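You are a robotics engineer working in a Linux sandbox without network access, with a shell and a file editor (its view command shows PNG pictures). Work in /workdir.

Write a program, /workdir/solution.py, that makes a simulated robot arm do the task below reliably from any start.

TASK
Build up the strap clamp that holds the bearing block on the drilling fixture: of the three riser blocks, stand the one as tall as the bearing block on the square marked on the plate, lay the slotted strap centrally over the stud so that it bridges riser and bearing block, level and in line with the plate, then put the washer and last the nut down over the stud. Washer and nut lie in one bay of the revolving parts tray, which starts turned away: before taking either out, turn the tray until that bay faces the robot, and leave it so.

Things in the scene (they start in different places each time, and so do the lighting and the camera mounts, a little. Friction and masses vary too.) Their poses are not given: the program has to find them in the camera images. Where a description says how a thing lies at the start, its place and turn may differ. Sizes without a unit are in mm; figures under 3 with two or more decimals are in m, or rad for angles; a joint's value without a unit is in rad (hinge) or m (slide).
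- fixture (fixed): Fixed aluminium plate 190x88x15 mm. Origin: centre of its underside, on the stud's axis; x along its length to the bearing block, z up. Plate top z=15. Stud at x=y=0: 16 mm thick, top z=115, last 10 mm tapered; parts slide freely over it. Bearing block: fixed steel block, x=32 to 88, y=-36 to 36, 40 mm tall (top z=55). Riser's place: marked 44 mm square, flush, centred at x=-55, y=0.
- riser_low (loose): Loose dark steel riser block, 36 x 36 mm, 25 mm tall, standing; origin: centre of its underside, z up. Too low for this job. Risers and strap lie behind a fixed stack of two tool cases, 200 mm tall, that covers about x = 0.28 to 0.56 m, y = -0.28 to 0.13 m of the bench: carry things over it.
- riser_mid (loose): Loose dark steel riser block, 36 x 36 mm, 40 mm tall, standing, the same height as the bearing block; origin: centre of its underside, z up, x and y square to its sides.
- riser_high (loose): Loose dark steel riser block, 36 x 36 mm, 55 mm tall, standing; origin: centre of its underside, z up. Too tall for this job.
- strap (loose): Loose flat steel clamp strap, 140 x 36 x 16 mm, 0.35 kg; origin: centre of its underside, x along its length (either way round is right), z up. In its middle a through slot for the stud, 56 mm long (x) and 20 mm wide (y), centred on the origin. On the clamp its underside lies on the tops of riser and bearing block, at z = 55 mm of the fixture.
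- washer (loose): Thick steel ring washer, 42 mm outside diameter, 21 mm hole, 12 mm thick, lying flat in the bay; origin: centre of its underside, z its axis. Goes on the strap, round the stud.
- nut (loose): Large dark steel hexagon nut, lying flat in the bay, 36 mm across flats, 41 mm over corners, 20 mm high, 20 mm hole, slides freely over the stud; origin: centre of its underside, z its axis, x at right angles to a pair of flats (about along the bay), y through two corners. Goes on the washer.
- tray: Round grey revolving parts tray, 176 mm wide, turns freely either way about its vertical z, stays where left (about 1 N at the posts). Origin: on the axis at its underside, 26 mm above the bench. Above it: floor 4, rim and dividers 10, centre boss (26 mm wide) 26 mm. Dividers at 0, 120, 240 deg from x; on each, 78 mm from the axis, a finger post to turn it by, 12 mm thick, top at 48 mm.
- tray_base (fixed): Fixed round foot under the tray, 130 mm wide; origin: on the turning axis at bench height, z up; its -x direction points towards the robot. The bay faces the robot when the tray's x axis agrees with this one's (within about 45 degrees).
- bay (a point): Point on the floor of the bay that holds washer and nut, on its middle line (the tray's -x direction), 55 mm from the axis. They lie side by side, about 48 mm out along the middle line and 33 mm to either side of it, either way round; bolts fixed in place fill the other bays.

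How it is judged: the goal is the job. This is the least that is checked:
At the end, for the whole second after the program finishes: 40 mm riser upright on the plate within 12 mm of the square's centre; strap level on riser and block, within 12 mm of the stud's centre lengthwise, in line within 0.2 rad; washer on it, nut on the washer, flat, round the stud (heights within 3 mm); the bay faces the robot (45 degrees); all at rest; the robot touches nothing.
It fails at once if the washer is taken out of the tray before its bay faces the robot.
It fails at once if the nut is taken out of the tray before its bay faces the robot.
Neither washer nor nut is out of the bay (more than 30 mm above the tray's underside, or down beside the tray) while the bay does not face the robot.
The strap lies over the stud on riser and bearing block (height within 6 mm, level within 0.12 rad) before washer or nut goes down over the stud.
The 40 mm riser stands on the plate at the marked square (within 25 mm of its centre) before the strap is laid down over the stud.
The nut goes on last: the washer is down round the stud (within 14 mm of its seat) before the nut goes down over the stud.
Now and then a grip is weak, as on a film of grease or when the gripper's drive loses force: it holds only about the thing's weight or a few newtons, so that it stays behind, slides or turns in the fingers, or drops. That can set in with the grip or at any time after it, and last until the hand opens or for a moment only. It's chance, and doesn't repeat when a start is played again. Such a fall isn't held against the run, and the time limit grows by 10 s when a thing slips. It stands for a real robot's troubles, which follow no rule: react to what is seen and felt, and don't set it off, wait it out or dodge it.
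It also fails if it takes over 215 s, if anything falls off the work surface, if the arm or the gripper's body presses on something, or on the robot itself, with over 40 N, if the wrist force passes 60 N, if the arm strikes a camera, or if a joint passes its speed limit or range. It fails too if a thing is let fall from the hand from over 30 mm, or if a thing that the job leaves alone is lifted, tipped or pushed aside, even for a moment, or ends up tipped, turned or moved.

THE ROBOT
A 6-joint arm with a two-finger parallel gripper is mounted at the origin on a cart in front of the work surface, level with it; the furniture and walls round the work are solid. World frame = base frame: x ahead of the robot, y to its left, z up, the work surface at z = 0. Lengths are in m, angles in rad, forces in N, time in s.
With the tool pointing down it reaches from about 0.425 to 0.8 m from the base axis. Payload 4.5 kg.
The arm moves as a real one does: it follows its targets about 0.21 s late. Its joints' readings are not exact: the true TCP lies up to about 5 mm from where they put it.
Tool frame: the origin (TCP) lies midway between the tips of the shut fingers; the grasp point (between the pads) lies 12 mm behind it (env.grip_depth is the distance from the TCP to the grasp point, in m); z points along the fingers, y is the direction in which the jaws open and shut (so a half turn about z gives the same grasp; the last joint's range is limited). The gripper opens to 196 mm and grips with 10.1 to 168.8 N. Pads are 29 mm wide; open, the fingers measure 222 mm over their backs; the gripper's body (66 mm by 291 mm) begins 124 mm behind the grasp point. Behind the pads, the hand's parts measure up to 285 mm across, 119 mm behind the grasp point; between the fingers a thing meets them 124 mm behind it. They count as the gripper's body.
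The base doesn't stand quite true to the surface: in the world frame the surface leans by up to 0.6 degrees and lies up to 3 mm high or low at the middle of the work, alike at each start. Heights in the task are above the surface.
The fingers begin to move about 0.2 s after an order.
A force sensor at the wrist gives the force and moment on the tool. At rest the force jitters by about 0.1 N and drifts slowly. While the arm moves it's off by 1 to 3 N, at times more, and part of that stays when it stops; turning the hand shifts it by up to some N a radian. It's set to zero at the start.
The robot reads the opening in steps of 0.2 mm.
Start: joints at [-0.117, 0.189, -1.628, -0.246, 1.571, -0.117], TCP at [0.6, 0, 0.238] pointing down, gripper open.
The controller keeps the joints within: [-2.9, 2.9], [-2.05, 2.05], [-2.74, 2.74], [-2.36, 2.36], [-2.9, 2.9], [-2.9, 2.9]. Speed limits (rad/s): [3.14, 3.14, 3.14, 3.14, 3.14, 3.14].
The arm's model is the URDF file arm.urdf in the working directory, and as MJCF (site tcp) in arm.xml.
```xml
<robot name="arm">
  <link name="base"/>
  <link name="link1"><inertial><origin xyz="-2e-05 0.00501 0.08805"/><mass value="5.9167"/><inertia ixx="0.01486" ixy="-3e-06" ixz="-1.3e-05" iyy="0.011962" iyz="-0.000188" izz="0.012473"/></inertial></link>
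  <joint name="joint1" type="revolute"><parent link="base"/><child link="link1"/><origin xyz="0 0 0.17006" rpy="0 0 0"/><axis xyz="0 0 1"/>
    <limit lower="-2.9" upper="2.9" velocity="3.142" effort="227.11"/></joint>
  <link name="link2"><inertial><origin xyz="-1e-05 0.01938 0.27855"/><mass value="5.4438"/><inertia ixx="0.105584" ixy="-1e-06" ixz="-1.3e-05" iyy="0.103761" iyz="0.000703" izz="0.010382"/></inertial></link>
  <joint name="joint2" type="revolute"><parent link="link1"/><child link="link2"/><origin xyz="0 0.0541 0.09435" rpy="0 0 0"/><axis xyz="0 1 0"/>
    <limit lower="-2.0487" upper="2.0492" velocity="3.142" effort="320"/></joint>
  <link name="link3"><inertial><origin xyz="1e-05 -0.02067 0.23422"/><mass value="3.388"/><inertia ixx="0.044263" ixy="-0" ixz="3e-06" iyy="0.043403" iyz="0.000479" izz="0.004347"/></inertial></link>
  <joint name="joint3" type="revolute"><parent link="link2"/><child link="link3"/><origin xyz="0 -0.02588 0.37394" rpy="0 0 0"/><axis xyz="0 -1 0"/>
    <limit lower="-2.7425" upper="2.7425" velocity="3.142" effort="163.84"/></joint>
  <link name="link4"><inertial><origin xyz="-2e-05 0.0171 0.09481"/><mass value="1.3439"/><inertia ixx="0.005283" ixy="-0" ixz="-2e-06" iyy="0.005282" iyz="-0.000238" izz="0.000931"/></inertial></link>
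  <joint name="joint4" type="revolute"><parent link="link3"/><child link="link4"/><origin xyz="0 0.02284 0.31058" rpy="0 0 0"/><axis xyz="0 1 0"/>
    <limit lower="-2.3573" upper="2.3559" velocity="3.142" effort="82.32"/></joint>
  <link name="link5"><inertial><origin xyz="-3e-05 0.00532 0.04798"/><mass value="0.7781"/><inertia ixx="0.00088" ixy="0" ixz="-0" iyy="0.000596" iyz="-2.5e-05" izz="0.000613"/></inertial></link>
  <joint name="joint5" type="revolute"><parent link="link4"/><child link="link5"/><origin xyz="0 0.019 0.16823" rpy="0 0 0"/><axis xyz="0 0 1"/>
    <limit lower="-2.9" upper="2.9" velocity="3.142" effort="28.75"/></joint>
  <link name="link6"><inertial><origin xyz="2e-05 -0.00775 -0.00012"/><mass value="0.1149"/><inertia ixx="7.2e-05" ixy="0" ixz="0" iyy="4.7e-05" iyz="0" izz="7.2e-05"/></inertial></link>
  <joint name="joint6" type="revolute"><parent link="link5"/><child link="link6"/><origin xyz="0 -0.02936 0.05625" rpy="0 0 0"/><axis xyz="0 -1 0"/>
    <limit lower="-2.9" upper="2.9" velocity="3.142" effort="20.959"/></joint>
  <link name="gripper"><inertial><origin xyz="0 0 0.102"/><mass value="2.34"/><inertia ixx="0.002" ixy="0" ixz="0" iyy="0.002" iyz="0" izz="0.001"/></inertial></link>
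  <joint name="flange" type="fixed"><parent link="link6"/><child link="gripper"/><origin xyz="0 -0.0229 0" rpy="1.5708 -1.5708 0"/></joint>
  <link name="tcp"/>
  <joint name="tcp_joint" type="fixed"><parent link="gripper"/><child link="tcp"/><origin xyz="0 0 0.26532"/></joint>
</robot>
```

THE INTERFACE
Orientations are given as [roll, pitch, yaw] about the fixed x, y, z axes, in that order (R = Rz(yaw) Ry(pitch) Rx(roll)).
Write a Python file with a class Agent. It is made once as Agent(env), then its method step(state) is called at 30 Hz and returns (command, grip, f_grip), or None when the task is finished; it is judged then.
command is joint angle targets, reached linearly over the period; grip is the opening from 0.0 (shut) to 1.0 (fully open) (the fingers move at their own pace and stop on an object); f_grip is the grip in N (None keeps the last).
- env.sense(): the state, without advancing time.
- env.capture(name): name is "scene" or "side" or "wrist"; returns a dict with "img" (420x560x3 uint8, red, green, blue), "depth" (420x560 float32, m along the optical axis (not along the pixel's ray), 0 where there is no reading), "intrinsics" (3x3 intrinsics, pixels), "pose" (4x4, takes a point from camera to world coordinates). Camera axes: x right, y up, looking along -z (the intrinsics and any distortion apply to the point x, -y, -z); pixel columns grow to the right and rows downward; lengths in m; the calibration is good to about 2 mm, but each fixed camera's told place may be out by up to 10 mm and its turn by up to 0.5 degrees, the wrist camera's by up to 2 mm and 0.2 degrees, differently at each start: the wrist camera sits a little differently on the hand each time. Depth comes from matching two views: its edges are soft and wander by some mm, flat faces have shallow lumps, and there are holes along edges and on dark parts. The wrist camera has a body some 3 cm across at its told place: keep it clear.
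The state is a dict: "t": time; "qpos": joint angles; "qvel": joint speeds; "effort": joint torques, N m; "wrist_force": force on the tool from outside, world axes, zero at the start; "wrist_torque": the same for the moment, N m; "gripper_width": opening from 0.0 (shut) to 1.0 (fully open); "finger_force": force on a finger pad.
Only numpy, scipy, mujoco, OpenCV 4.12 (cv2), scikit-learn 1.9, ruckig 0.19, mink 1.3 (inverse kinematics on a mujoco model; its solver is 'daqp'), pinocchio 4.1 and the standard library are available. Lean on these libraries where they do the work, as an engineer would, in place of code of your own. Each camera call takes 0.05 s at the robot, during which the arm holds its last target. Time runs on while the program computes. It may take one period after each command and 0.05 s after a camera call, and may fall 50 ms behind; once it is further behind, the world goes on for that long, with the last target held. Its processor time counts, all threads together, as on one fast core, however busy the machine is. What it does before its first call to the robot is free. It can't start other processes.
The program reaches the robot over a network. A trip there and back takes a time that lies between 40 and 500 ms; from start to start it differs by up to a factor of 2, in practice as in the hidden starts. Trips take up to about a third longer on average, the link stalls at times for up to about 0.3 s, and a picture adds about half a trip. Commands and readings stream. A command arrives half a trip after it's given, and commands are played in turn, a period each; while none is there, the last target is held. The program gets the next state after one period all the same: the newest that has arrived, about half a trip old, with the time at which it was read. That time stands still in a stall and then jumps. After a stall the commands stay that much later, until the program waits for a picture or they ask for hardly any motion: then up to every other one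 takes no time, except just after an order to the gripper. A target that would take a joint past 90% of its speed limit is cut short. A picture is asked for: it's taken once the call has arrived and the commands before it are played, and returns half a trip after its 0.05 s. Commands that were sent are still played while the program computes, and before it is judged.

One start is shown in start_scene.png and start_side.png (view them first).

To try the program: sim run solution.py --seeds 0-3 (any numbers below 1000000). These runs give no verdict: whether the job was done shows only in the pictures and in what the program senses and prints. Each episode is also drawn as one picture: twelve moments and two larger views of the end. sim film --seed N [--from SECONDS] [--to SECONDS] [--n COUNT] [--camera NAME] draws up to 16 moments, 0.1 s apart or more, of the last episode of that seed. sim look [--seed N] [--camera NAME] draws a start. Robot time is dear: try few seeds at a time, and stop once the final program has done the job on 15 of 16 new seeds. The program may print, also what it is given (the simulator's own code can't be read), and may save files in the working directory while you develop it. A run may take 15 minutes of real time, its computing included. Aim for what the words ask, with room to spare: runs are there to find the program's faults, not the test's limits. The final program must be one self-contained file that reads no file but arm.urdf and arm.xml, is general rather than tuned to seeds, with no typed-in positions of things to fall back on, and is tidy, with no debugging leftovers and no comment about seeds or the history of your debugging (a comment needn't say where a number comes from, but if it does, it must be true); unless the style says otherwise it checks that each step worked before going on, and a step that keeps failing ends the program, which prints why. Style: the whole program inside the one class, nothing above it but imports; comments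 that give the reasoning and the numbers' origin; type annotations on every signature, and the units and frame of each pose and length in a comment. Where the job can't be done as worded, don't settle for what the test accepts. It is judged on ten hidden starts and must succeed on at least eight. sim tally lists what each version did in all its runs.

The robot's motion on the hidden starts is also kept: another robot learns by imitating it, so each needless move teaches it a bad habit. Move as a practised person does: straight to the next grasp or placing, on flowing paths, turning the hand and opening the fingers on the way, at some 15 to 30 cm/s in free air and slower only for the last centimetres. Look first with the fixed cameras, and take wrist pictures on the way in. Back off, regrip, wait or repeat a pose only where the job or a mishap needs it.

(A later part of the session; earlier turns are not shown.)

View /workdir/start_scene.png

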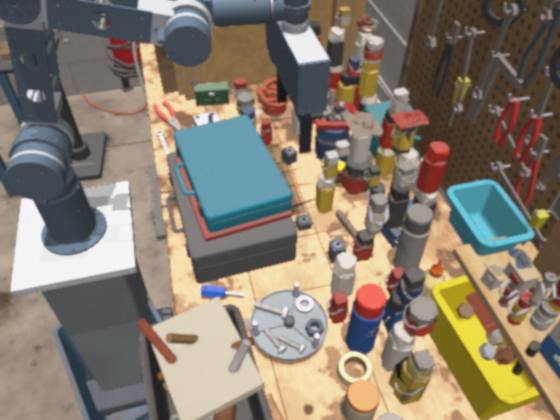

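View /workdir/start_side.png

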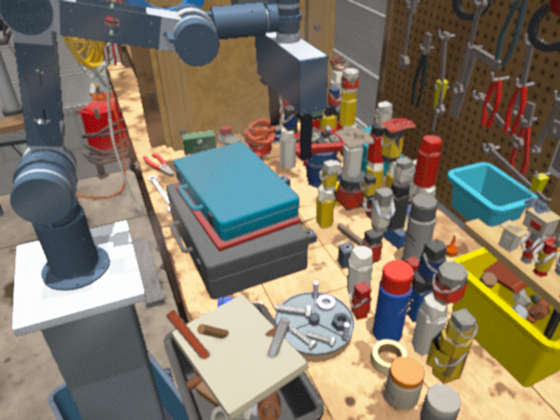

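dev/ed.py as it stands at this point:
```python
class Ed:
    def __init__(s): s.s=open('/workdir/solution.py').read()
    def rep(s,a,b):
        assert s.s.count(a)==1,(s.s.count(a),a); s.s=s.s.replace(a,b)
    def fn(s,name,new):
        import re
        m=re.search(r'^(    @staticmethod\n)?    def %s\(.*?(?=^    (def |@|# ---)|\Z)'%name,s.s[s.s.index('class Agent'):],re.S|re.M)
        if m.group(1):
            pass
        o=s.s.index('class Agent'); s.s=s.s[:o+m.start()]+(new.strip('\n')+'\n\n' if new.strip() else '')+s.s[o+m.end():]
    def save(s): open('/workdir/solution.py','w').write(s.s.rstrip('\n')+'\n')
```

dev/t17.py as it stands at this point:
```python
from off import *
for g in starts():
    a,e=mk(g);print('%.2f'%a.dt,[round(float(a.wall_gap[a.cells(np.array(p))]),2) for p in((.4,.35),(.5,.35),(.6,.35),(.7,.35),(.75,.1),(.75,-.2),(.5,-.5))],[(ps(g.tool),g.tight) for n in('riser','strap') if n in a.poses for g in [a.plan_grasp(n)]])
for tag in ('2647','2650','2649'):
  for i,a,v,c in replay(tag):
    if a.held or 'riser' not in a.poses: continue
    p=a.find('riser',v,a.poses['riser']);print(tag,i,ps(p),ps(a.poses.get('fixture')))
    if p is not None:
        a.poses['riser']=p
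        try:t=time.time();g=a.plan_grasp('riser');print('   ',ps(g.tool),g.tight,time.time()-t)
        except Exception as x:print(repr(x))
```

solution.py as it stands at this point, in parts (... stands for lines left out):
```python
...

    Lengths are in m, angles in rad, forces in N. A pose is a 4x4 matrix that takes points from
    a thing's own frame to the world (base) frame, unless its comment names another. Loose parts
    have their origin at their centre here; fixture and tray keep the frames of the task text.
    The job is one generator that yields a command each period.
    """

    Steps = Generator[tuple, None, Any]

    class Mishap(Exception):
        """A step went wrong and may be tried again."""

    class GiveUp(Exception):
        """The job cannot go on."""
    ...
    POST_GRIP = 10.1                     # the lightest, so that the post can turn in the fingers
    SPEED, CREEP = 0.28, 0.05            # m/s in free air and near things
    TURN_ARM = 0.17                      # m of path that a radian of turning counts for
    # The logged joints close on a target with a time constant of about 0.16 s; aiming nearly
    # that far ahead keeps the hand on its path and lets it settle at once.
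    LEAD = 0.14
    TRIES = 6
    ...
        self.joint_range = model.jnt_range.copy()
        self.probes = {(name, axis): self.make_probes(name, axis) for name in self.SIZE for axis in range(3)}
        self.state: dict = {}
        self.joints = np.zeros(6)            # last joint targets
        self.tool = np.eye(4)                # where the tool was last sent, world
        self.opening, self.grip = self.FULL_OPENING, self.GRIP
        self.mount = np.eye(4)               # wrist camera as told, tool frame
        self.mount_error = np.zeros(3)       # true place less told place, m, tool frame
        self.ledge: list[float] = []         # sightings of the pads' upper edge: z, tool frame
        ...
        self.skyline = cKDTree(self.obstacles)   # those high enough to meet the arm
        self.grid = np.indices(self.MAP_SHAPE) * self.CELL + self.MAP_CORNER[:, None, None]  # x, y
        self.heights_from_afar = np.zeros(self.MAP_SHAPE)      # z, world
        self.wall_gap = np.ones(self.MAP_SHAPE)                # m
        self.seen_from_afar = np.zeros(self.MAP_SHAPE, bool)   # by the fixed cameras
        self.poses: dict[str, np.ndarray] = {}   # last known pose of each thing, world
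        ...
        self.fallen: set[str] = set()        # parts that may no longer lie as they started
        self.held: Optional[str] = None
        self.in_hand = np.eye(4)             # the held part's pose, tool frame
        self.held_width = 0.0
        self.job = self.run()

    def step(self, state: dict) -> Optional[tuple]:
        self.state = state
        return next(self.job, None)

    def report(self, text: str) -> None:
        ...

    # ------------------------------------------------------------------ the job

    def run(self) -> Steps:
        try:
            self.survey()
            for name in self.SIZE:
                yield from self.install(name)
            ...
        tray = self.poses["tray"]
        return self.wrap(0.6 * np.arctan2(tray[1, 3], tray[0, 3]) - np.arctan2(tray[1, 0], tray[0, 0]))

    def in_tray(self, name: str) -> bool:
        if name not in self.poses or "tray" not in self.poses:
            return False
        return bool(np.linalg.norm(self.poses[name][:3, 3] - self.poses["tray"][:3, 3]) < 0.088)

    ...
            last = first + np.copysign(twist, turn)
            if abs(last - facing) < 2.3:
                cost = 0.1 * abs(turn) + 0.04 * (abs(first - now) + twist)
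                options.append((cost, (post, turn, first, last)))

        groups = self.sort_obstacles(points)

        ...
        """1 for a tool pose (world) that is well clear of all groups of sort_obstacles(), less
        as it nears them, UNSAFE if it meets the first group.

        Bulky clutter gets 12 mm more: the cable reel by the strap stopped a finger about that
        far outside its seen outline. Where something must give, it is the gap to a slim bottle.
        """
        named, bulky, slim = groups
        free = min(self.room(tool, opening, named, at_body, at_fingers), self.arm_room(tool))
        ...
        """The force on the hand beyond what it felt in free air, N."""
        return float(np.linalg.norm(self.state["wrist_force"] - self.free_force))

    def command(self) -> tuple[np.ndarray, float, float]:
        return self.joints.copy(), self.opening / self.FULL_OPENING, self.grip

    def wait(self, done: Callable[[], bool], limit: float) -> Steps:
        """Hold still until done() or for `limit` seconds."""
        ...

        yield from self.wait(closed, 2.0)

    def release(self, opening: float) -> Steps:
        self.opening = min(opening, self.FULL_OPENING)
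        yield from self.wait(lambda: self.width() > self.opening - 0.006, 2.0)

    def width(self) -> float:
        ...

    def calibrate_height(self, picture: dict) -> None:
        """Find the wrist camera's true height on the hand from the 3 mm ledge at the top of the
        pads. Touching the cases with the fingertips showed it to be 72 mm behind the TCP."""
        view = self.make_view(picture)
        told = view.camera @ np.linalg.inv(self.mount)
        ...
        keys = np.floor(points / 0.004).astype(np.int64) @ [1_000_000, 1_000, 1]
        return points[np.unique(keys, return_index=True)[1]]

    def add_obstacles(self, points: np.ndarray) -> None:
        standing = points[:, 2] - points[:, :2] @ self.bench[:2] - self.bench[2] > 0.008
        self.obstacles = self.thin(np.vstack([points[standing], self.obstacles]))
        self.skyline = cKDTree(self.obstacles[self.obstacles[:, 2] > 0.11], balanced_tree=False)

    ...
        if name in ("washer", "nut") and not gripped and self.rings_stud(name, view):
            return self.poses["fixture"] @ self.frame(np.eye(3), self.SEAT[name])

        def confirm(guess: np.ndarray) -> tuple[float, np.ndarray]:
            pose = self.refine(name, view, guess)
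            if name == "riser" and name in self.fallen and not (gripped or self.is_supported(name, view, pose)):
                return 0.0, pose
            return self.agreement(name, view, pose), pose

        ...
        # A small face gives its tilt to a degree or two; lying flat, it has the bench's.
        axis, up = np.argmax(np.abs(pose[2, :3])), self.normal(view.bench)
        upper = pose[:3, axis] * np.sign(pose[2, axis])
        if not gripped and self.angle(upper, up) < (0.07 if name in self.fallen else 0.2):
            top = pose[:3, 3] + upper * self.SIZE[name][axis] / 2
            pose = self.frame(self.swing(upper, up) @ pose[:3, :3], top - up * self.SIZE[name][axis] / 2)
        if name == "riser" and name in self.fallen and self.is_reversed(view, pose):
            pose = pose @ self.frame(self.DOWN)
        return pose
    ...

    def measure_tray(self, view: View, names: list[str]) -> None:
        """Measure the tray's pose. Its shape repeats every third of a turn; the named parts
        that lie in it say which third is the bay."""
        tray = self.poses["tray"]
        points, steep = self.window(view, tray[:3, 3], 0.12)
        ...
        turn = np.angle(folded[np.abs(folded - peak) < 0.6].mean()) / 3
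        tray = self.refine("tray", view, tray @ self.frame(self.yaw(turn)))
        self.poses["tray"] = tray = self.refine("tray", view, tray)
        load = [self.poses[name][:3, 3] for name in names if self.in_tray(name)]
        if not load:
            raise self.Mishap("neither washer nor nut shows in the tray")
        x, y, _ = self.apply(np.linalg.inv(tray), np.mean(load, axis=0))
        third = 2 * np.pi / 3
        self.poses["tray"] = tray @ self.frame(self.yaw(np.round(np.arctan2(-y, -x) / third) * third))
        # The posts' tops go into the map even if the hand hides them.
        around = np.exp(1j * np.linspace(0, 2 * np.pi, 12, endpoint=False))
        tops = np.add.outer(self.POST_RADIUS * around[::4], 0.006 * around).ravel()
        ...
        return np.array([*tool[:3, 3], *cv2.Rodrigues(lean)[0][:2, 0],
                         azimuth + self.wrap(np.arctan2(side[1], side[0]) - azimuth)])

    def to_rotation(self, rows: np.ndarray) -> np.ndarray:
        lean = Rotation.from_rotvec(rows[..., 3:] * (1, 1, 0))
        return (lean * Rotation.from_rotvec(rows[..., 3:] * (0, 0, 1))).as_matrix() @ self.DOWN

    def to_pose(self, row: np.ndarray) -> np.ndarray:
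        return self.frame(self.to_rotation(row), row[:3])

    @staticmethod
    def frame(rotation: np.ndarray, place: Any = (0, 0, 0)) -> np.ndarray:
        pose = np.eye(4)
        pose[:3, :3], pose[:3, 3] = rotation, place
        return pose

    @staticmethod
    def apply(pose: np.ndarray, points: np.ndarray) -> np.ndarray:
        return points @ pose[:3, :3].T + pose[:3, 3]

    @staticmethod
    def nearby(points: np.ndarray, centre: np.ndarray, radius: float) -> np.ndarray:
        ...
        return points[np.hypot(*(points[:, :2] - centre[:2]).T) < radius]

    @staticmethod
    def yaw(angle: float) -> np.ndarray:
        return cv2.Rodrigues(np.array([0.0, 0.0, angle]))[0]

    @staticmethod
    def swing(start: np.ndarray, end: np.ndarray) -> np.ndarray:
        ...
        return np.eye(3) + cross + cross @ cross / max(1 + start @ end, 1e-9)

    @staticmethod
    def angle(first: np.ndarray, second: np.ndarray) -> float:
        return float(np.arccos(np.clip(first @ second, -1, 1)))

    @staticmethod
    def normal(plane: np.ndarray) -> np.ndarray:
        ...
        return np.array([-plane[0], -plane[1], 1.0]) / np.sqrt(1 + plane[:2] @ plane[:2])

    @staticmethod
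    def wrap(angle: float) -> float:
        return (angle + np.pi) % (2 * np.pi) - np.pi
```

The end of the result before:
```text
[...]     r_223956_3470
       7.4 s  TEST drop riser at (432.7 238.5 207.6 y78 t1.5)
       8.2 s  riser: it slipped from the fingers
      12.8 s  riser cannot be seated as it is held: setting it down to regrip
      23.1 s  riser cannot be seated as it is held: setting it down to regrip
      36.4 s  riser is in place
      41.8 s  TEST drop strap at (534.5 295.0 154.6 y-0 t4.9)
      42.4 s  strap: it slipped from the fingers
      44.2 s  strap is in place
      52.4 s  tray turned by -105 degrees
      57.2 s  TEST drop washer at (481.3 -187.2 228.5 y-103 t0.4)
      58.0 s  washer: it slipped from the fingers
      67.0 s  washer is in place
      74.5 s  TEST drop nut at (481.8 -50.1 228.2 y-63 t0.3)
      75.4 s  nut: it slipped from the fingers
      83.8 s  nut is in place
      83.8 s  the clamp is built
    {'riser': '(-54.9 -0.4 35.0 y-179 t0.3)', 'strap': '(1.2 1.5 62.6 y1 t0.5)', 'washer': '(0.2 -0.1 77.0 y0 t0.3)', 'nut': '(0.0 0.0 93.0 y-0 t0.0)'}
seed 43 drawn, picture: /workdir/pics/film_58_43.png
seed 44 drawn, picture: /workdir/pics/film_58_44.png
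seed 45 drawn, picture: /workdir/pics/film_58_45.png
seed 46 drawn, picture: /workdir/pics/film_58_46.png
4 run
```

```bash
cd /workdir/dev; cat > ends.py <<'E'
import sys,glob,cv2,numpy as np,os
ims=[]
for s in sys.argv[1:]:
    f=max(glob.glob('/workdir/pics/film_*_%s.png'%s),key=os.path.getmtime);im=cv2.imread(f)
    a=im[675:1000,70:520];b=cv2.resize(im[945:1045,860:1000],(280,200));b=np.vstack([b,np.zeros((125,280,3),np.uint8)])
    c=np.hstack([a,b]);cv2.putText(c,s,(470,280),0,1.5,(0,255,0),3);ims.append(c)
while len(ims)%2:ims.append(ims[0]*0)
cv2.imwrite('/workdir/dev/a.png',np.vstack([np.hstack(ims[i:i+2]) for i in range(0,len(ims),2)]))
E
python ends.py 42 43 44 45 46 38 33 34
```

View /workdir/dev/a.png

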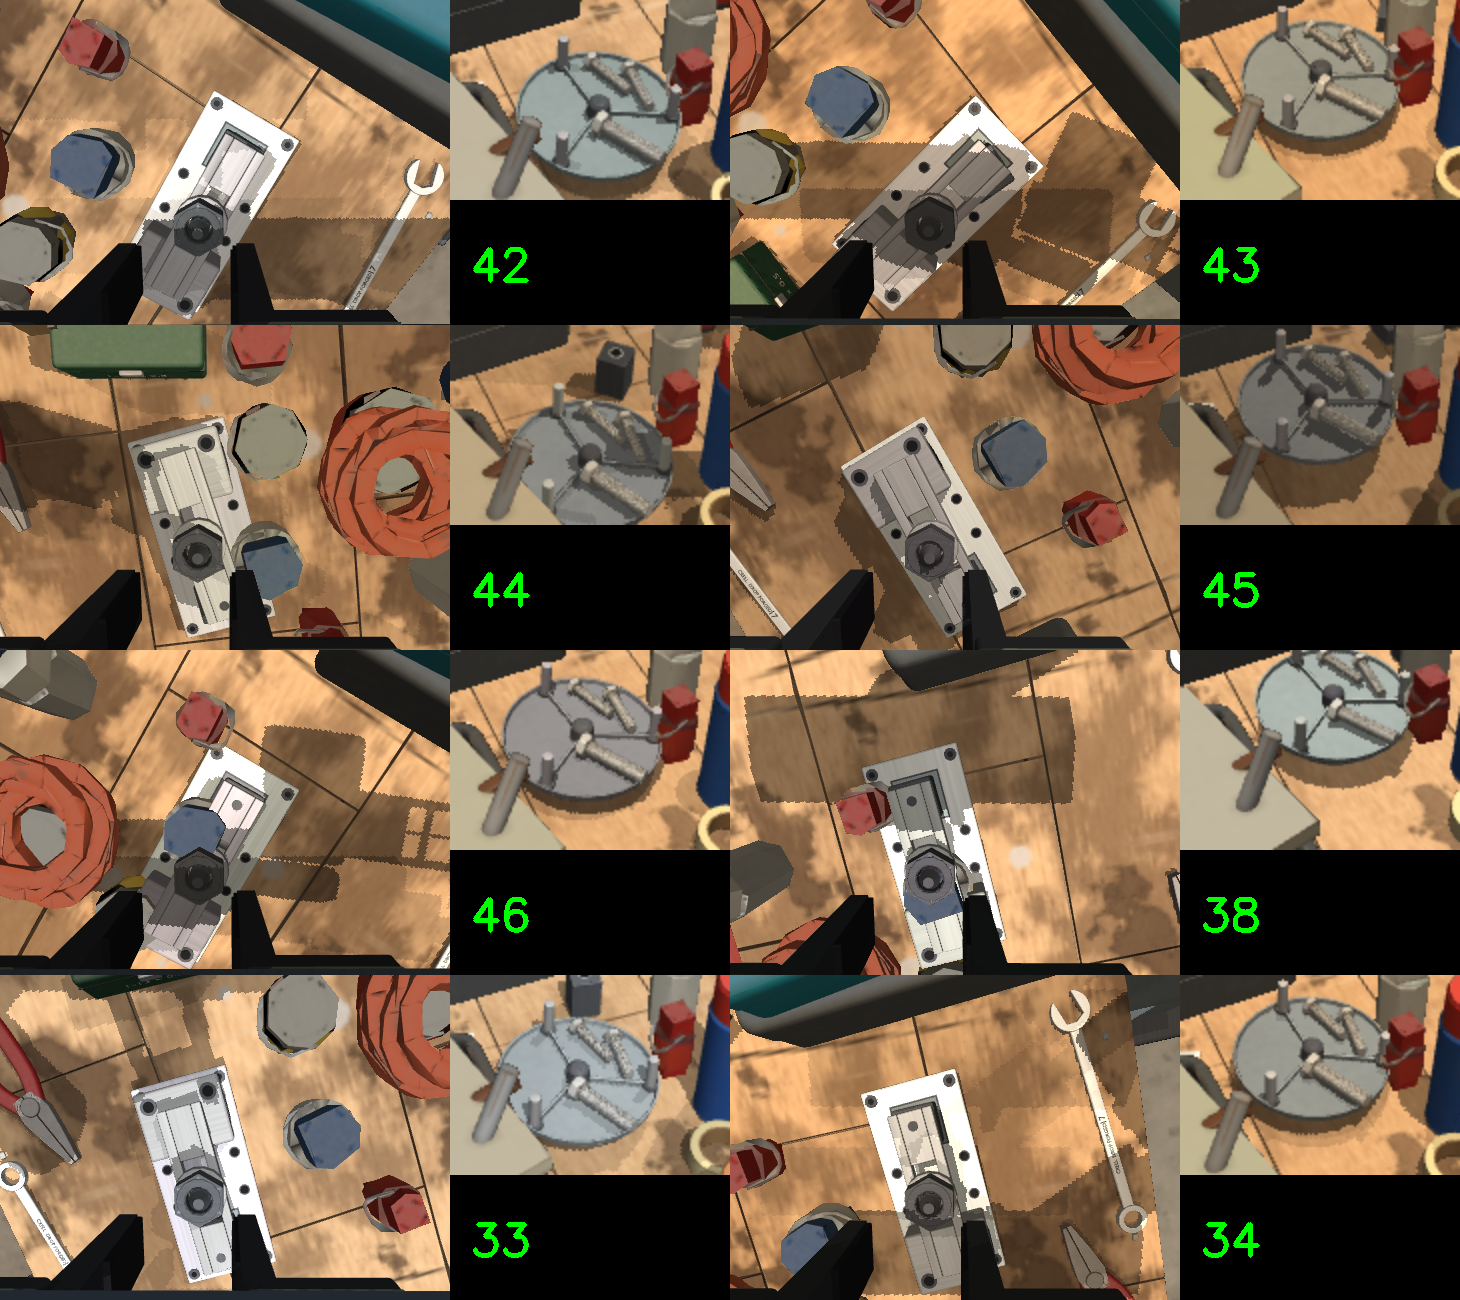

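```bash
cd /workdir/dev; cat > e.py <<'E'
from ed import Ed
e=Ed()
e.rep('''        that lie in it say which third is the bay."""''','''        that lie in it say which third is the bay, unless they have fallen back into it."""''')
e.rep('''        load = [self.poses[name][:3, 3] for name in names if self.in_tray(name)]
        if not load:
            raise self.Mishap("neither washer nor nut shows in the tray")
        x, y, _ = self.apply(np.linalg.inv(tray), np.mean(load, axis=0))
        third = 2 * np.pi / 3
        self.poses["tray"] = tray @ self.frame(self.yaw(np.round(np.arctan2(-y, -x) / third) * third))
''','''        load = [self.poses[name][:3, 3] for name in names if self.in_tray(name) and name not in self.fallen]
        if load:
            x, y, _ = self.apply(np.linalg.inv(tray), np.mean(load, axis=0))
            third = 2 * np.pi / 3
            self.poses["tray"] = tray @ self.frame(self.yaw(np.round(np.arctan2(-y, -x) / third) * third))
        elif not self.tray_turned:
            raise self.Mishap("neither washer nor nut shows in the tray")
''')
e.save()
E
python e.py; cp ../solution.py v2_solution.py; cd ..; awk 'length>108{print NR": "length": "$0}' solution.py; python -m pyflakes solution.py 2>&1 | head; python - <<'E'
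import ast,re
s=open('/workdir/solution.py').read();t=ast.parse(s)
for n in ast.walk(t):
    if isinstance(n,ast.FunctionDef):
        if n.returns is None or any(a.annotation is None and a.arg!='self' for a in n.args.args):print('ann',n.name)
        if not ast.get_docstring(n):print('nodoc',n.name)
        if len(re.findall(r'\b%s\b'%n.name,s))<2:print('unused',n.name)
for m in set(re.findall(r'\b[A-Z][A-Z_]{2,}\b',s)):
    if s.count(m)<2:print('const',m)
E
sed -n 520,720p solution.py
```

```text
88: 109:         self.probes = {(name, axis): self.make_probes(name, axis) for name in self.SIZE for axis in range(3)}
487: 112:         points = points[points[:, 2] > np.where(np.hypot(*(points[:, :2] - tray[:2, 3]).T) < 0.125, 0.04, 0.17)]
570: 114:         leans = [0] if on_stud else [0, 5, -5, 10, -10, 15, -15, -22] if large else [0, 10, -10, 20, -20, 28, -28]
602: 109:                 dip = abs(slope[0]) * 0.0145 + abs(slope[1]) * (opening / 2 + self.FINGER) - slope[1] * slide
659: 112:         points = self.nearby(self.obstacles, self.apply(self.poses["fixture"], np.array(self.SEAT[name])), 0.21)
681: 117:                 options += [(cost + 40 * early, (self.frame(tool[:3, :3], tool[:3, 3] + early * seat[:3, 2]), early))
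685: 111:         best, merit = self.choose(options, lambda option: self.merit(option[0], width + 0.012, groups, wanted))
737: 112:         named = np.all((points[:, :2] > self.CASES[0] - 0.01) & (points[:, :2] < self.CASES[1] + 0.015), axis=1)
739: 122:             near = np.flatnonzero((np.abs(points[:, 0] - pose[0, 3]) < 0.11) & (np.abs(points[:, 1] - pose[1, 3]) < 0.11))
824: 113:         heights = cv2.dilate(np.maximum(heights, self.LOW), cv2.getStructuringElement(cv2.MORPH_ELLIPSE, (9, 9)))
1359: 111:             points = points[np.hypot(*self.apply(np.linalg.inv(self.poses["fixture"]), points).T[:2]) > 0.0105]
1375: 109:                 return np.append(1e3 * self.distance(name, self.apply(change(values), local)), 0.05 * values)
1465: 112:             if name == "riser" and name in self.fallen and not (gripped or self.is_supported(name, view, pose)):
1473: 113:             guesses = self.guesses(view, self.SIZE[name], (2, *side) if gripped or name in self.fallen else (2,))
1507: 109:         place = self.match_level(views, size[2], size[0], period, lambda points: self.distance(name, points))
1561: 109:                 best, most = self.frame(level @ self.yaw(angle), (*place, bench @ [*place, 1])), scores.max()
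1655: 113:         self.add_obstacles(self.apply(tray, np.column_stack([tops.real, tops.imag, np.full(36, self.POST_TOP)])))
nodoc __init__
unused __init__
nodoc step
nodoc report
nodoc run
nodoc in_tray
nodoc command
nodoc release
nodoc add_obstacles
nodoc to_rotation
nodoc to_pose
nodoc frame
nodoc apply
nodoc yaw
nodoc angle
nodoc wrap
nodoc arc
nodoc room
nodoc room
nodoc pose_at
nodoc closed
nodoc box
nodoc prism
nodoc confirm
nodoc change
nodoc misfit
const MORPH_ELLIPSE
const MORPH_GRADIENT
const TM_CCORR
const RGB
        if least <= self.UNSAFE:
            raise self.Mishap("there is no room to turn the tray")
        return arc(*best, 120), best[1]

    # ------------------------------------------------------------------ grasps and placings

    def choose(self, options: list, room: Callable[[Any], float]) -> tuple[Any, float]:
        """Of (cost, option) pairs, the option with the most room less cost, and its room.

        Room is at most 1, so the search can stop once the costs alone rule out the rest.
        """
        best, best_room, best_score = None, -np.inf, -np.inf
        for cost, option in sorted(options, key=lambda pair: pair[0]):
            if 1 - cost <= best_score:
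                break
            free = room(option)
            if free - cost > best_score:
                best, best_room, best_score = option, free, free - cost
        return best, best_room

    def jaw_lines(self, name: str) -> list[tuple[np.ndarray, float, float]]:
        """Directions (part frame) along which the part can be gripped, each with its width (m)
        and cost. A part that stands askew by the cases may have to be taken across its corners;
        that is dear, as it will probably need a regrip."""
        size = self.SIZE[name]
        if name in ("riser", "strap"):
            spans = list(np.diag(size))
        else:
            angles = np.radians(np.arange(0, 180, 15 if name == "washer" else 60))
            spans = [self.yaw(angle)[:, 0] * size[0] for angle in angles] + [size * (0, 0, 1)]
        diagonals = {"riser": [(1, 1, 0), (1, -1, 0), (1, 0, 1), (1, 0, -1), (0, 1, 1), (0, 1, -1)],
                     "nut": [(0, 1, 0)]}.get(name, [])
        spans = [(span, 0.0) for span in spans] + [(size * each, 1.0) for each in diagonals]
        return [(span / np.linalg.norm(span), float(np.linalg.norm(span)), cost) for span, cost in spans]

    def grasp_options(self, name: str, floor: float) -> Iterator[tuple[float, Grasp]]:
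        """Grasps of a part, each with its cost, that keep the fingertips above the level
        `floor` (m along the bench's normal).

        Besides the plain grasp from above, the hand may lean about the jaws' line, which flat
        pads allow, or stand off the part's middle: both move its long body away from the cases
        and bottles that hem in the parts. A lean of 45 degrees, and as much the other way when
        setting it down, gives a toppled part a quarter turn.
        """
        part, size, up = self.poses[name], self.SIZE[name], self.normal(self.bench)
        centre, axis = part[:3, 3], np.argmax(np.abs(part[2, :3]))
        upper = np.eye(3)[axis] * np.sign(part[2, axis])
        face, toppled = part[:3, :3] @ upper, self.uprightness(name, upper) < 1
        on_stud = self.on_stud(part)    # then it must come off straight upwards
        large = name in ("riser", "strap")
        leans = [0] if on_stud else [0, 5, -5, 10, -10, 15, -15, -22] if large else [0, 10, -10, 20, -20, 28, -28]
        if name in self.fallen and not on_stud:
            leans += [45, -45]
        rises = {"riser": (0.010, 0.020), "strap": (0.0, 0.003, 0.006)}.get(name, (0.0, 0.004))
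        for (line, width, awkward), lean in itertools.product(self.jaw_lines(name), np.radians(leans)):
            jaw = part[:3, :3] @ line
            if abs(jaw @ face) > 0.1:
                continue
            jaw *= np.copysign(1, np.cross(jaw, face)[:2] @ centre[:2])    # a negative lean is outwards
            across = np.cross(jaw, face)
            ahead = -face * np.cos(lean) - across * np.sin(lean)
            rows = [self.to_row(self.frame(np.column_stack([np.cross(y, ahead), y, ahead]), centre))
                    for y in (jaw, -jaw)]
            if not (rows := [row for row in rows if self.arm_allows(row)]):
                continue
            row = min(rows, key=self.turn_cost)
            rotation, base = self.to_rotation(row), self.turn_cost(row) + 0.9 * abs(lean) + awkward
            if toppled:
                after = self.best_upper(name, self.frame(rotation.T @ part[:3, :3]))
                if self.uprightness(name, after) <= self.uprightness(name, upper):
                    base += 3.0 if centre[2] > 0.2 else 1.1    # on the cases there is room to do better
            slope = up @ rotation
            # Each fit: the gap beside the nearer pad, and how far closing then slides the part.
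            fits, asides = [(0.006, 0.0), (0.0035, 0.0)], [0.0]
            if name == "strap" and width < size[0]:
                asides += [0.018, -0.018, 0.036, -0.036]
            elif large and not (on_stud or awkward):
                asides += [0.008, -0.008]
                fits += [(0.0035, 0.012), (0.0035, -0.012)]
            for rise, aside, (gap, slide) in itertools.product(rises, asides, fits):
                opening, anchor = width + 2 * (gap + abs(slide)), centre + aside * across
                # The lowest fingertip corner, not the TCP, has to clear the floor.
                dip = abs(slope[0]) * 0.0145 + abs(slope[1]) * (opening / 2 + self.FINGER) - slope[1] * slide
                depth = min((floor + rise + dip - anchor @ up) / slope[2],
                            0.005 if abs(lean) > self.STEEPEST else size[axis] / 2 - 0.003)
                if depth + size[axis] / 2 > 0.003:
                    cost = (base + 12 * (rise - rises[0]) + 30 * (0.006 - gap) + 20 * abs(slide)
                            + 1.8 * np.sqrt(abs(aside)))
                    # Held off its middle, the part's weight twists it: that takes a firmer grip.
                    yield cost, self.Grasp(self.frame(rotation, anchor + rotation @ (0, slide, depth)),
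                                           width, opening, self.GRIP + 350 * abs(aside))

    def plan_grasp(self, name: str) -> Grasp:
        """The plainest grasp that leaves the hand room, both here and at the fixture.

        Clutter may crowd a part so that no grasp clears it; the least bad one is then marked
        as tight. The cases, fixture, tray and other parts are always kept clear of.
        """
        part, up = self.poses[name], self.normal(self.bench)
        ground = self.underside(name, part, up)
        floor = ground + 0.003
        if self.in_tray(name):
            # The fingers are wider than the gaps in the bay, so they stay above rim and dividers.
            ground = min(ground, self.poses["tray"][:3, 3] @ up + 0.0055) + self.TRAY_RIM
            floor = max(floor, ground + 0.0015)
        points = self.nearby(self.obstacles, part[:3, 3], 0.22)
        # Low things matter only near the fingers.
        near = np.hypot(*(points[:, :2] - part[:2, 3]).T) < self.SIZE[name][0] / 2 + 0.08
        points = points[(self.distance(name, self.apply(np.linalg.inv(part), points)) > 0.005)
                        & (points @ up > ground + np.where(near, 0.003, 0.07))]
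        groups = self.sort_obstacles(points)
        at_seat = self.round_seat(name) if name == "strap" and "fixture" in self.poses else None
        seat_costs: dict[tuple, float] = {}
        best = self.UNSAFE    # of the cheaper grasps so far

        def room(grasp: Agent.Grasp) -> float:
            nonlocal best
            merit = self.merit(grasp.tool, grasp.opening, groups)
            merit -= sum(np.abs(grasp.tool - tool).max() < 0.2 for tool in self.blocked)
            if merit > best and at_seat:
                # A strap gripped too deeply would bring the hand's body down on the cases later.
                in_hand = np.linalg.inv(grasp.tool) @ part
                in_hand[1, 3] = 0.0
                key = tuple(np.round([in_hand[2, 3] / 2, 0.02 * in_hand[0, 2], grasp.width], 3))
                if key not in seat_costs and abs(in_hand[2, 2]) > np.cos(self.STEEPEST):
                    early = self.plan_seat(name, in_hand, grasp.width, at_seat)[1]
                    seat_costs[key] = 60 * early
                merit -= seat_costs.get(key, 0.0)
            best = max(best, merit)
            return merit

        grasp, _ = self.choose(list(self.grasp_options(name, floor)), room)
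        if grasp is None or self.merit(grasp.tool, grasp.opening, groups) <= self.UNSAFE:
            raise self.Mishap("there is no room for the hand")
        grasp.tight = self.room(grasp.tool, grasp.opening, points) <= 0
        return grasp

    def round_seat(self, name: str) -> list[np.ndarray]:
        """The obstacles, sorted, that the hand could meet in seating a part; the clamp is none."""
        points = self.nearby(self.obstacles, self.apply(self.poses["fixture"], np.array(self.SEAT[name])), 0.21)
        x, y, z = self.apply(np.linalg.inv(self.poses["fixture"]), points).T
        clamp = (np.abs(x) < 0.1) & (np.abs(y) < 0.05) & (z < self.STUD_TOP + 0.005)
        return self.sort_obstacles(points[~clamp & (z > self.SEAT[name][2] - self.SIZE[name][2] / 2)])

    def plan_seat(self, name: str, in_hand: np.ndarray, width: float,
                  groups: list[np.ndarray]) -> tuple[Optional[np.ndarray], float]:
        """Tool pose (world) that seats a part of this width (m) held at in_hand (tool frame),
        or None. The part is let go 0.5 mm above its seat, as the arm is too stiff (about
        33 N/mm when pressed on the cases) to aim for contact; a few mm more if the hand's body
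        would touch the cases. That height (m) is returned too, or 0.02 with None.
        """
        seat = self.poses["fixture"] @ self.frame(np.eye(3), self.SEAT[name])
        step = {"riser": 90, "strap": 180}.get(name, 15)
        if in_hand[2, 2] > 0:    # a part that may go either way up
            in_hand = in_hand @ self.frame(self.DOWN)
        least = max(self.protrusion(name, in_hand, np.eye(3)[2], width), 0.0005)
        options = []
        for turn in np.radians(np.arange(0, 360, step)):
            tool = seat @ self.frame(self.yaw(turn)) @ np.linalg.inv(in_hand)
            if self.arm_allows(row := self.to_row(tool)):
                cost = self.turn_cost(row)
                options += [(cost + 40 * early, (self.frame(tool[:3, :3], tool[:3, 3] + early * seat[:3, 2]), early))
                            for early in least + np.array([0.0, 0.0015, 0.0035, 0.006, 0.009])]
        # The strap leaves no choice of yaw; close over the cases' flat top a small gap must do.
        wanted = 0.003 if name == "strap" else 0.015
        best, merit = self.choose(options, lambda option: self.merit(option[0], width + 0.012, groups, wanted))
        return best if merit > self.UNSAFE else (None, 0.02)

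    def seating_pose(self, name: str) -> np.ndarray:
        """Tool pose (world) that seats the held part."""
        tool, _ = self.plan_seat(name, self.in_hand, self.held_width, self.round_seat(name))
        if tool is None:
            raise self.GiveUp(f"there is no room for the hand to seat the {name}")
        return tool

    def arm_allows(self, row: np.ndarray) -> bool:
        """Whether the arm can hold the tool at a pose (row) and draw it back along the fingers."""
        tool = self.to_pose(row)
        wrist, back = self.wrist_link(tool)
        # The last joint, about azimuth less yaw, stays 0.3 rad inside its range.
        wound = abs(row[5] - np.arctan2(wrist[1], wrist[0])) > self.joint_range[5, 1] - 0.3
        # By the URDF, joint 4 gets at most 684 mm from the shoulder, which is 264 mm high.
        stretch = np.linalg.norm(wrist + 0.224 * back - 0.2 * tool[:3, 2] - (0, 0, 0.264))
        return bool(not wound and np.hypot(wrist[0], wrist[1]) > 0.4 and stretch < 0.675
                    and self.clears_walls(tool @ self.frame(np.eye(3), (0, 0, -0.11))))

    def wrist_link(self, tool: np.ndarray) -> tuple[np.ndarray, np.ndarray]:
        """The wrist's centre (world) at a tool pose (world), 318 mm behind the TCP by the URDF,
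        and the direction of the link that runs 224 mm from there to joint 4, square to the tool."""
        wrist = tool[:3, 3] - 0.318 * tool[:3, 2]
        back = np.array([-wrist[0], -wrist[1], wrist[:2] @ tool[:2, 2] / tool[2, 2]])
        return wrist, back / np.linalg.norm(back)

    def turn_cost(self, row: np.ndarray) -> float:
        """The cost of turning the hand to a pose (row), and of a wrist wound far from its middle.
        Turning costs more when the hand is there already and cannot turn on the way."""
        now = self.to_row(self.tool)
        rate = 0.2 if np.hypot(*(row - now)[:2]) < 0.05 else 0.07
        return float(rate * abs(row[5] - now[5]) + 0.05 * abs(row[5] - np.arctan2(row[1], row[0])))

    # ------------------------------------------------------------------ clearance
```

```bash
cd /workdir/dev; cat > e.py <<'E'
from ed import Ed
e=Ed()
e.rep('''    have their origin at their centre here; fixture and tray keep the frames of the task text.
    The job is one generator that yields a command each period.
''','''    have their origin at their centre here; fixture and tray keep the frames of the task text.
    Paths are made of rows: a tool pose (world) as six numbers that can be blended, see to_row().

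    The job is one generator that yields a command each period. The fixed cameras give a rough
    map; each part is then measured by the wrist camera on the way in, measured again in the
    fingers over the fixture, and checked once it has been let go. Grasps and placings are picked
    from lists by merit (clearance, at most 1) less cost (awkwardness); the weights of both are
    design choices. A mishap leads to a new try from wherever the part is seen to lie.
''')
e.rep('''        self.probes = {(name, axis): self.make_probes(name, axis) for name in self.SIZE for axis in range(3)}
''','''        self.probes = {key: self.make_probes(*key) for key in itertools.product(self.SIZE, range(3))}
''')
e.rep('''        self.joints = np.zeros(6)            # last joint targets
''','''        self.joints = np.zeros(6)            # last joint targets, rad
''')
e.rep("self.opening, self.grip = self.FULL_OPENING, self.GRIP\n","self.opening, self.grip = self.FULL_OPENING, self.GRIP   # as last ordered: m, N\n")
e.rep("        self.held_width = 0.0\n","        self.held_width = 0.0                # m between the pads when it was gripped\n")
e.rep("self.wall_gap = np.ones(self.MAP_SHAPE)                # m","self.wall_gap = np.ones(self.MAP_SHAPE)                # m to the nearest wall")
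e.rep('''    def step(self, state: dict) -> Optional[tuple]:
''','''    def step(self, state: dict) -> Optional[tuple]:
        """The next command, or None once the job has ended."""
''')
e.rep('''    def run(self) -> Steps:
''','''    def run(self) -> Steps:
        """The whole job. SIZE lists the parts in the order in which they go on."""
''')
e.rep('''    def in_tray(self, name: str) -> bool:
''','''    def in_tray(self, name: str) -> bool:
        """Whether the part was last seen within the tray's 88 mm radius."""
''')
e.rep('''    def command(self) -> tuple[np.ndarray, float, float]:
''','''    def command(self) -> tuple[np.ndarray, float, float]:
        """Joint targets (rad), opening (share of full) and grip (N)."""
''')
e.rep('''    def release(self, opening: float) -> Steps:
''','''    def release(self, opening: float) -> Steps:
        """Open the fingers to this gap (m); the arm may move once they are most of the way."""
''')
e.rep('''    def add_obstacles(self, points: np.ndarray) -> None:
''','''    def add_obstacles(self, points: np.ndarray) -> None:
        """Put those points (world) into the map that rise above the bench's depth noise."""
''')
e.rep('''    def to_rotation(self, rows: np.ndarray) -> np.ndarray:
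''','''    def to_rotation(self, rows: np.ndarray) -> np.ndarray:
        """The tool's rotation (world) for one row or for several."""
''')
e.rep('''    def to_pose(self, row: np.ndarray) -> np.ndarray:
''','''    def to_pose(self, row: np.ndarray) -> np.ndarray:
        """The tool pose (world) of a row."""
''')
e.rep('''place: Any = (0, 0, 0)) -> np.ndarray:
''','''place: Any = (0, 0, 0)) -> np.ndarray:
        """A pose from a rotation and a place (m), both in the same frame."""
''')
e.rep('''    def apply(pose: np.ndarray, points: np.ndarray) -> np.ndarray:
''','''    def apply(pose: np.ndarray, points: np.ndarray) -> np.ndarray:
        """Take points (m) from a thing's own frame to the frame that its pose is given in."""
''')
e.rep('''    def yaw(angle: float) -> np.ndarray:
''','''    def yaw(angle: float) -> np.ndarray:
        """The rotation by an angle (rad) about z."""
''')
e.rep('''    def angle(first: np.ndarray, second: np.ndarray) -> float:
''','''    def angle(first: np.ndarray, second: np.ndarray) -> float:
        """The angle (rad) between two unit vectors."""
''')
e.rep('''    def wrap(angle: float) -> float:
''','''    def wrap(angle: float) -> float:
        """The same angle (rad) within half a turn of zero."""
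''')
e.rep('''        points = points[points[:, 2] > np.where(np.hypot(*(points[:, :2] - tray[:2, 3]).T) < 0.125, 0.04, 0.17)]
''','''        near = np.hypot(*(points[:, :2] - tray[:2, 3]).T) < 0.125
        points = points[points[:, 2] > np.where(near, 0.04, 0.17)]
''')
e.rep('''        leans = [0] if on_stud else [0, 5, -5, 10, -10, 15, -15, -22] if large else [0, 10, -10, 20, -20, 28, -28]
        if name in self.fallen and not on_stud:
            leans += [45, -45]
''','''        leans = [0]    # degrees
        if not on_stud:
            leans += [5, -5, 10, -10, 15, -15, -22] if large else [10, -10, 20, -20, 28, -28]
            leans += [45, -45] if name in self.fallen else []
        # Heights (m) of the fingertips above the floor; a shallower grip lifts the body too.
''')
e.rep('''                dip = abs(slope[0]) * 0.0145 + abs(slope[1]) * (opening / 2 + self.FINGER) - slope[1] * slide
''','''                dip = np.abs(slope[:2]) @ (0.0145, opening / 2 + self.FINGER) - slope[1] * slide
''')
e.rep('''        points = self.nearby(self.obstacles, self.apply(self.poses["fixture"], np.array(self.SEAT[name])), 0.21)
        x, y, z = self.apply(np.linalg.inv(self.poses["fixture"]), points).T
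''','''        fixture = self.poses["fixture"]
        points = self.nearby(self.obstacles, self.apply(fixture, np.array(self.SEAT[name])), 0.21)
        x, y, z = self.apply(np.linalg.inv(fixture), points).T
''')
e.rep('''"""The obstacles, sorted, that the hand could meet in seating a part; the clamp is none."""''','''"""The obstacles (world; sorted) that the hand could meet in seating a part, less the clamp."""''')
e.rep('''                cost = self.turn_cost(row)
                options += [(cost + 40 * early, (self.frame(tool[:3, :3], tool[:3, 3] + early * seat[:3, 2]), early))
                            for early in least + np.array([0.0, 0.0015, 0.0035, 0.006, 0.009])]
''','''                cost = self.turn_cost(row)
                for early in least + np.array([0.0, 0.0015, 0.0035, 0.006, 0.009]):
                    raised = self.frame(np.eye(3), early * seat[:3, 2]) @ tool
                    options.append((cost + 40 * early, (raised, early)))
''')
e.rep('''        best, merit = self.choose(options, lambda option: self.merit(option[0], width + 0.012, groups, wanted))
''','''        best, merit = self.choose(options, lambda each: self.merit(each[0], width + 0.012, groups, wanted))
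''')
e.rep('''        named = np.all((points[:, :2] > self.CASES[0] - 0.01) & (points[:, :2] < self.CASES[1] + 0.015), axis=1)
''','''        x, y, _ = points.T
        (x_low, y_low), (x_high, y_high) = self.CASES + [[-0.01], [0.015]]
        named = (x > x_low) & (x < x_high) & (y > y_low) & (y < y_high)
''')
e.rep("(np.abs(points[:, 0] - pose[0, 3]) < 0.11) & (np.abs(points[:, 1] - pose[1, 3]) < 0.11))","(np.abs(x - pose[0, 3]) < 0.11) & (np.abs(y - pose[1, 3]) < 0.11))")
e.rep('''        heights = cv2.dilate(np.maximum(heights, self.LOW), cv2.getStructuringElement(cv2.MORPH_ELLIPSE, (9, 9)))
''','''        heights = cv2.dilate(np.maximum(heights, self.LOW),
                             cv2.getStructuringElement(cv2.MORPH_ELLIPSE, (9, 9)))
''')
e.rep('''            points = points[np.hypot(*self.apply(np.linalg.inv(self.poses["fixture"]), points).T[:2]) > 0.0105]
''','''            x, y, _ = self.apply(np.linalg.inv(self.poses["fixture"]), points).T
            points = points[np.hypot(x, y) > 0.0105]    # not the stud itself
''')
e.rep('''                return np.append(1e3 * self.distance(name, self.apply(change(values), local)), 0.05 * values)
''','''                gaps = self.distance(name, self.apply(change(values), local))
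                return np.append(1e3 * gaps, 0.05 * values)
''')
e.rep('''        def confirm(guess: np.ndarray) -> tuple[float, np.ndarray]:
            pose = self.refine(name, view, guess)
            if name == "riser" and name in self.fallen and not (gripped or self.is_supported(name, view, pose)):
''','''        fallen = name in self.fallen

        def confirm(guess: np.ndarray) -> tuple[float, np.ndarray]:
            pose = self.refine(name, view, guess)
            if name == "riser" and fallen and not (gripped or self.is_supported(name, view, pose)):
''')
e.rep('''self.SEAT[name])

        fallen = name''','''self.SEAT[name])
        fallen = name''')
e.rep("(2, *side) if gripped or name in self.fallen else (2,))","(2, *side) if gripped or fallen else (2,))")
e.rep("(0.07 if name in self.fallen else 0.2)","(0.07 if fallen else 0.2)")
e.rep('''name == "riser" and name in self.fallen and self.is_reversed''','''name == "riser" and fallen and self.is_reversed''')
e.rep("lambda points: self.distance(name, points))\n        return None if place","lambda at: self.distance(name, at))\n        return None if place")
e.rep('''                best, most = self.frame(level @ self.yaw(angle), (*place, bench @ [*place, 1])), scores.max()
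''','''                best = self.frame(level @ self.yaw(angle), (*place, bench @ [*place, 1]))
                most = scores.max()
''')
e.rep('''        self.add_obstacles(self.apply(tray, np.column_stack([tops.real, tops.imag, np.full(36, self.POST_TOP)])))
''','''        tops = np.column_stack([tops.real, tops.imag, np.full(len(tops), self.POST_TOP)])
        self.add_obstacles(self.apply(tray, tops))
''')
e.rep('''        Bulky clutter gets 12 mm more: the cable reel by the strap stopped a finger about that
        far outside its seen outline. Where something must give, it is the gap to a slim bottle.
''','''        Bulky clutter gets 12 mm more: by touch, the cable reel is about that much larger than its
        outline in the depth pictures. Where something must give, it is the gap to a slim bottle.
''')
e.rep('''        pads. Touching the cases with the fingertips showed it to be 72 mm behind the TCP."""''','''        pads, 72 mm behind the TCP (measured with the fingertips touching the cases)."""''')
e.rep("# The logged joints close on a target with a time constant of about 0.16 s; aiming nearly\n    # that far ahead keeps","# The joints close on a target with a measured time constant of about 0.16 s; aiming nearly\n    # that far ahead (s) keeps")
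e.rep("                groups = self.sort_obstacles(points)\n" if False else '''                options.append((cost, (post, turn, first, last)))

        groups''','''                options.append((cost, (post, turn, first, last)))
        groups''')
e.save()
E
python e.py; cd ..; awk 'length>108{print NR": "length": "$0}' solution.py; grep -n -i -E "seed|debug|earlier version|used to|TODO" solution.py; sed -n 14,130p solution.py; cd dev; python t17.py | cut -c1-150 | head -14
```

```text


class Agent:
    """Builds up the strap clamp: riser, strap, tray turn, washer, nut.

    Lengths are in m, angles in rad, forces in N. A pose is a 4x4 matrix that takes points from
    a thing's own frame to the world (base) frame, unless its comment names another. Loose parts
    have their origin at their centre here; fixture and tray keep the frames of the task text.
    Paths are made of rows: a tool pose (world) as six numbers that can be blended, see to_row().

    The job is one generator that yields a command each period. The fixed cameras give a rough
    map; each part is then measured by the wrist camera on the way in, measured again in the
    fingers over the fixture, and checked once it has been let go. Grasps and placings are picked
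    from lists by merit (clearance, at most 1) less cost (awkwardness); the weights of both are
    design choices. A mishap leads to a new try from wherever the part is seen to lie.
    """

    Steps = Generator[tuple, None, Any]

    class Mishap(Exception):
        """A step went wrong and may be tried again."""

    class GiveUp(Exception):
        """The job cannot go on."""

    @dataclass
    class View:
        """One picture with its points."""
        image: np.ndarray    # rows x columns x RGB
        depth: np.ndarray    # m along the optical axis; 0 for no reading and on the hand
        lens: np.ndarray     # 3x3 intrinsics, pixels
        camera: np.ndarray   # camera pose, world
        points: np.ndarray   # rows x columns x 3, m, world
        steep: np.ndarray    # pixels on a wall or an edge
        bench: np.ndarray    # bench plane z = [x, y, 1] @ bench, m, world

    @dataclass
    class Grasp:
        """A way of taking hold of a part."""
        tool: np.ndarray     # tool pose, world
        width: float         # the part's size between the pads, m
        opening: float       # gap between the pads on the way in, m
        grip: float          # N
        tight: bool = False  # the hand may brush clutter

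    PERIOD = 1 / 30
    # Sizes from the task text: x, y, z in the part's frame.
    SIZE = {"riser": np.array([0.036, 0.036, 0.040]), "strap": np.array([0.140, 0.036, 0.016]),
            "washer": np.array([0.042, 0.042, 0.012]), "nut": np.array([0.036, 0.0416, 0.020])}
    # Where each part's centre belongs, fixture frame: its seat's height plus half its own.
    SEAT = {"riser": (-0.055, 0.0, 0.035), "strap": (0.0, 0.0, 0.063),
            "washer": (0.0, 0.0, 0.077), "nut": (0.0, 0.0, 0.093)}
    STUD_TOP = 0.115                     # z, fixture frame
    CASES = np.array([[0.28, -0.28], [0.56, 0.13]])   # the stack's corners (x, y; world)
    TRAY_BASE, TRAY_RIM = 0.026, 0.006   # underside above the bench; rim above the tray's floor
    POST_RADIUS, POST_TOP = 0.078, 0.048  # tray frame
    FULL_OPENING, FINGER = 0.196, 0.013  # FINGER: thickness, (222 - 196) / 2 mm
    # Pads hold about twice the grip by friction: ample for the 4 N riser, yet a part that
    # meets the stud slides in the fingers before the wrist feels 60 N.
    GRIP = 18.0
    POST_GRIP = 10.1                     # the lightest, so that the post can turn in the fingers
    SPEED, CREEP = 0.28, 0.05            # m/s in free air and near things
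    TURN_ARM = 0.17                      # m of path that a radian of turning counts for
    # The joints close on a target with a measured time constant of about 0.16 s; aiming nearly
    # that far ahead (s) keeps the hand on its path and lets it settle at once.
    LEAD = 0.14
    TRIES = 6
    LOW = 0.06                           # z (world) that no loose part or tray load reaches
    UNSAFE = -100.0                      # the merit of a pose that must not be taken
    STEEPEST = 0.55                      # the most that the hand may lean at the fixture
    # Maps of the bench: corner (x, y; world), cell size and number of cells.
    MAP_CORNER, CELL, MAP_SHAPE = np.array([0.0, -0.8]), 0.005, (220, 320)
    DOWN = np.diag([1.0, -1.0, -1.0])    # tool pointing down, camera on the far side

    def __init__(self, env: Any) -> None:
        self.env = env
        model = mujoco.MjModel.from_xml_path("arm.xml")
        self.arm = mink.Configuration(model)
        self.reach_task = mink.FrameTask("tcp", "site", 1.0, 0.3)
        self.joint_range = model.jnt_range.copy()
        self.probes = {key: self.make_probes(*key) for key in itertools.product(self.SIZE, range(3))}
        self.state: dict = {}
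        self.joints = np.zeros(6)            # last joint targets, rad
        self.tool = np.eye(4)                # where the tool was last sent, world
        self.opening, self.grip = self.FULL_OPENING, self.GRIP   # as last ordered: m, N
        self.mount = np.eye(4)               # wrist camera as told, tool frame
        self.mount_error = np.zeros(3)       # true place less told place, m, tool frame
        self.ledge: list[float] = []         # sightings of the pads' upper edge: z, tool frame
        self.bench = np.zeros(3)             # plane z = [x, y, 1] @ bench, world
        self.obstacles = np.zeros((0, 3))    # points that stand above the bench, world
        self.skyline = cKDTree(self.obstacles)   # those high enough to meet the arm
        self.grid = np.indices(self.MAP_SHAPE) * self.CELL + self.MAP_CORNER[:, None, None]  # x, y
        self.heights_from_afar = np.zeros(self.MAP_SHAPE)      # z, world
        self.wall_gap = np.ones(self.MAP_SHAPE)                # m to the nearest wall
        self.seen_from_afar = np.zeros(self.MAP_SHAPE, bool)   # by the fixed cameras
        self.poses: dict[str, np.ndarray] = {}   # last known pose of each thing, world
        self.case_top = np.zeros((4, 2))     # corners of the cases' top: x, y, world
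        self.views: list[Agent.View] = []    # all wrist pictures
        self.moved = dict.fromkeys(self.SIZE, 0)   # how many of them predate each part's last move
        self.free_force = np.zeros(3)        # wrist force at the last picture, in free air, world
        self.blocked: list[np.ndarray] = []  # tool poses that the hand could not get to, world
        self.tray_turned = False
        self.fallen: set[str] = set()        # parts that may no longer lie as they started
        self.held: Optional[str] = None
        self.in_hand = np.eye(4)             # the held part's pose, tool frame
        self.held_width = 0.0                # m between the pads when it was gripped
        self.job = self.run()

    def step(self, state: dict) -> Optional[tuple]:
        """The next command, or None once the job has ended."""
        self.state = state
        return next(self.job, None)

    def report(self, text: str) -> None:
        print(f"{self.state['t']:6.1f} s  {text}")

    # ------------------------------------------------------------------ the job
0.63 [0.15, 0.17, 0.18, 0.18, 0.43, 0.73, 1.0] [('(632.9 -160.1 15.8 yaw -8.2 tilt 9.7)', False), ('(615.7 96.0 5.1 yaw -16.0 tilt 0.5)', False)]
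0.58 [0.14, 0.16, 0.18, 0.18, 0.43, 0.73, 0.99] [('(660.8 93.1 26.9 yaw -10.9 tilt 14.8)', False), ('(599.8 138.5 4.7 yaw -12.2 tilt 5.3)', False)]
0.59 [0.14, 0.16, 0.18, 0.19, 0.44, 0.74, 1.0] [('(680.4 98.9 26.7 yaw -2.8 tilt 14.7)', False), ('(616.4 126.0 3.4 yaw -8.3 tilt 0.4)', False)]
0.62 [0.14, 0.16, 0.18, 0.18, 0.43, 0.73, 0.99] [('(635.5 -136.4 11.8 yaw -24.2 tilt 0.5)', True), ('(611.2 135.0 3.9 yaw -3.9 tilt 0.5)', False)]
0.60 [0.14, 0.16, 0.18, 0.19, 0.44, 0.74, 1.0] [('(614.7 -135.2 22.9 yaw -18.2 tilt 5.3)', True), ('(671.8 178.8 8.5 yaw 12.7 tilt 9.9)', True)]
1.25 [0.14, 0.15, 0.18, 0.18, 0.43, 0.73, 0.99] [('(614.9 -50.0 23.5 yaw -16.0 tilt 5.4)', False), ('(564.4 220.8 3.1 yaw 17.4 tilt 0.5)', True)]
0.60 [0.14, 0.16, 0.18, 0.18, 0.43, 0.73, 0.99] [('(643.3 14.8 16.7 yaw -2.5 tilt 9.8)', False), ('(613.5 202.6 6.7 yaw -0.1 tilt 4.8)', False)]
0.59 [0.13, 0.16, 0.18, 0.18, 0.43, 0.73, 0.99] [('(633.8 -288.5 11.8 yaw -3.3 tilt 0.3)', False), ('(641.5 157.2 3.7 yaw 3.1 tilt 4.8)', False)]
0.56 [0.14, 0.16, 0.18, 0.18, 0.43, 0.16, 0.34] [('(662.4 84.4 16.7 yaw 6.0 tilt 9.8)', False), ('(633.1 213.9 14.9 yaw 22.6 tilt 14.9)', False)]
0.57 [0.14, 0.15, 0.18, 0.18, 0.43, 0.73, 0.99] [('(607.4 -131.6 14.3 yaw 16.6 tilt 5.0)', False), ('(666.7 124.1 9.2 yaw 1.5 tilt 9.9)', False)]
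2647 3 (697.9 129.3 19.8 yaw -19.9 tilt 0.2) None
    (698.0 129.8 14.0 yaw 70.1 tilt 5.0) True 0.3460867404937744
2647 5 (436.4 177.2 18.5 yaw -39.7 tilt 89.8) (402.9 330.3 1.2 yaw 87.1 tilt 0.2)
    (437.0 174.5 23.8 yaw 102.2 tilt 44.8) False 0.06788349151611328
```

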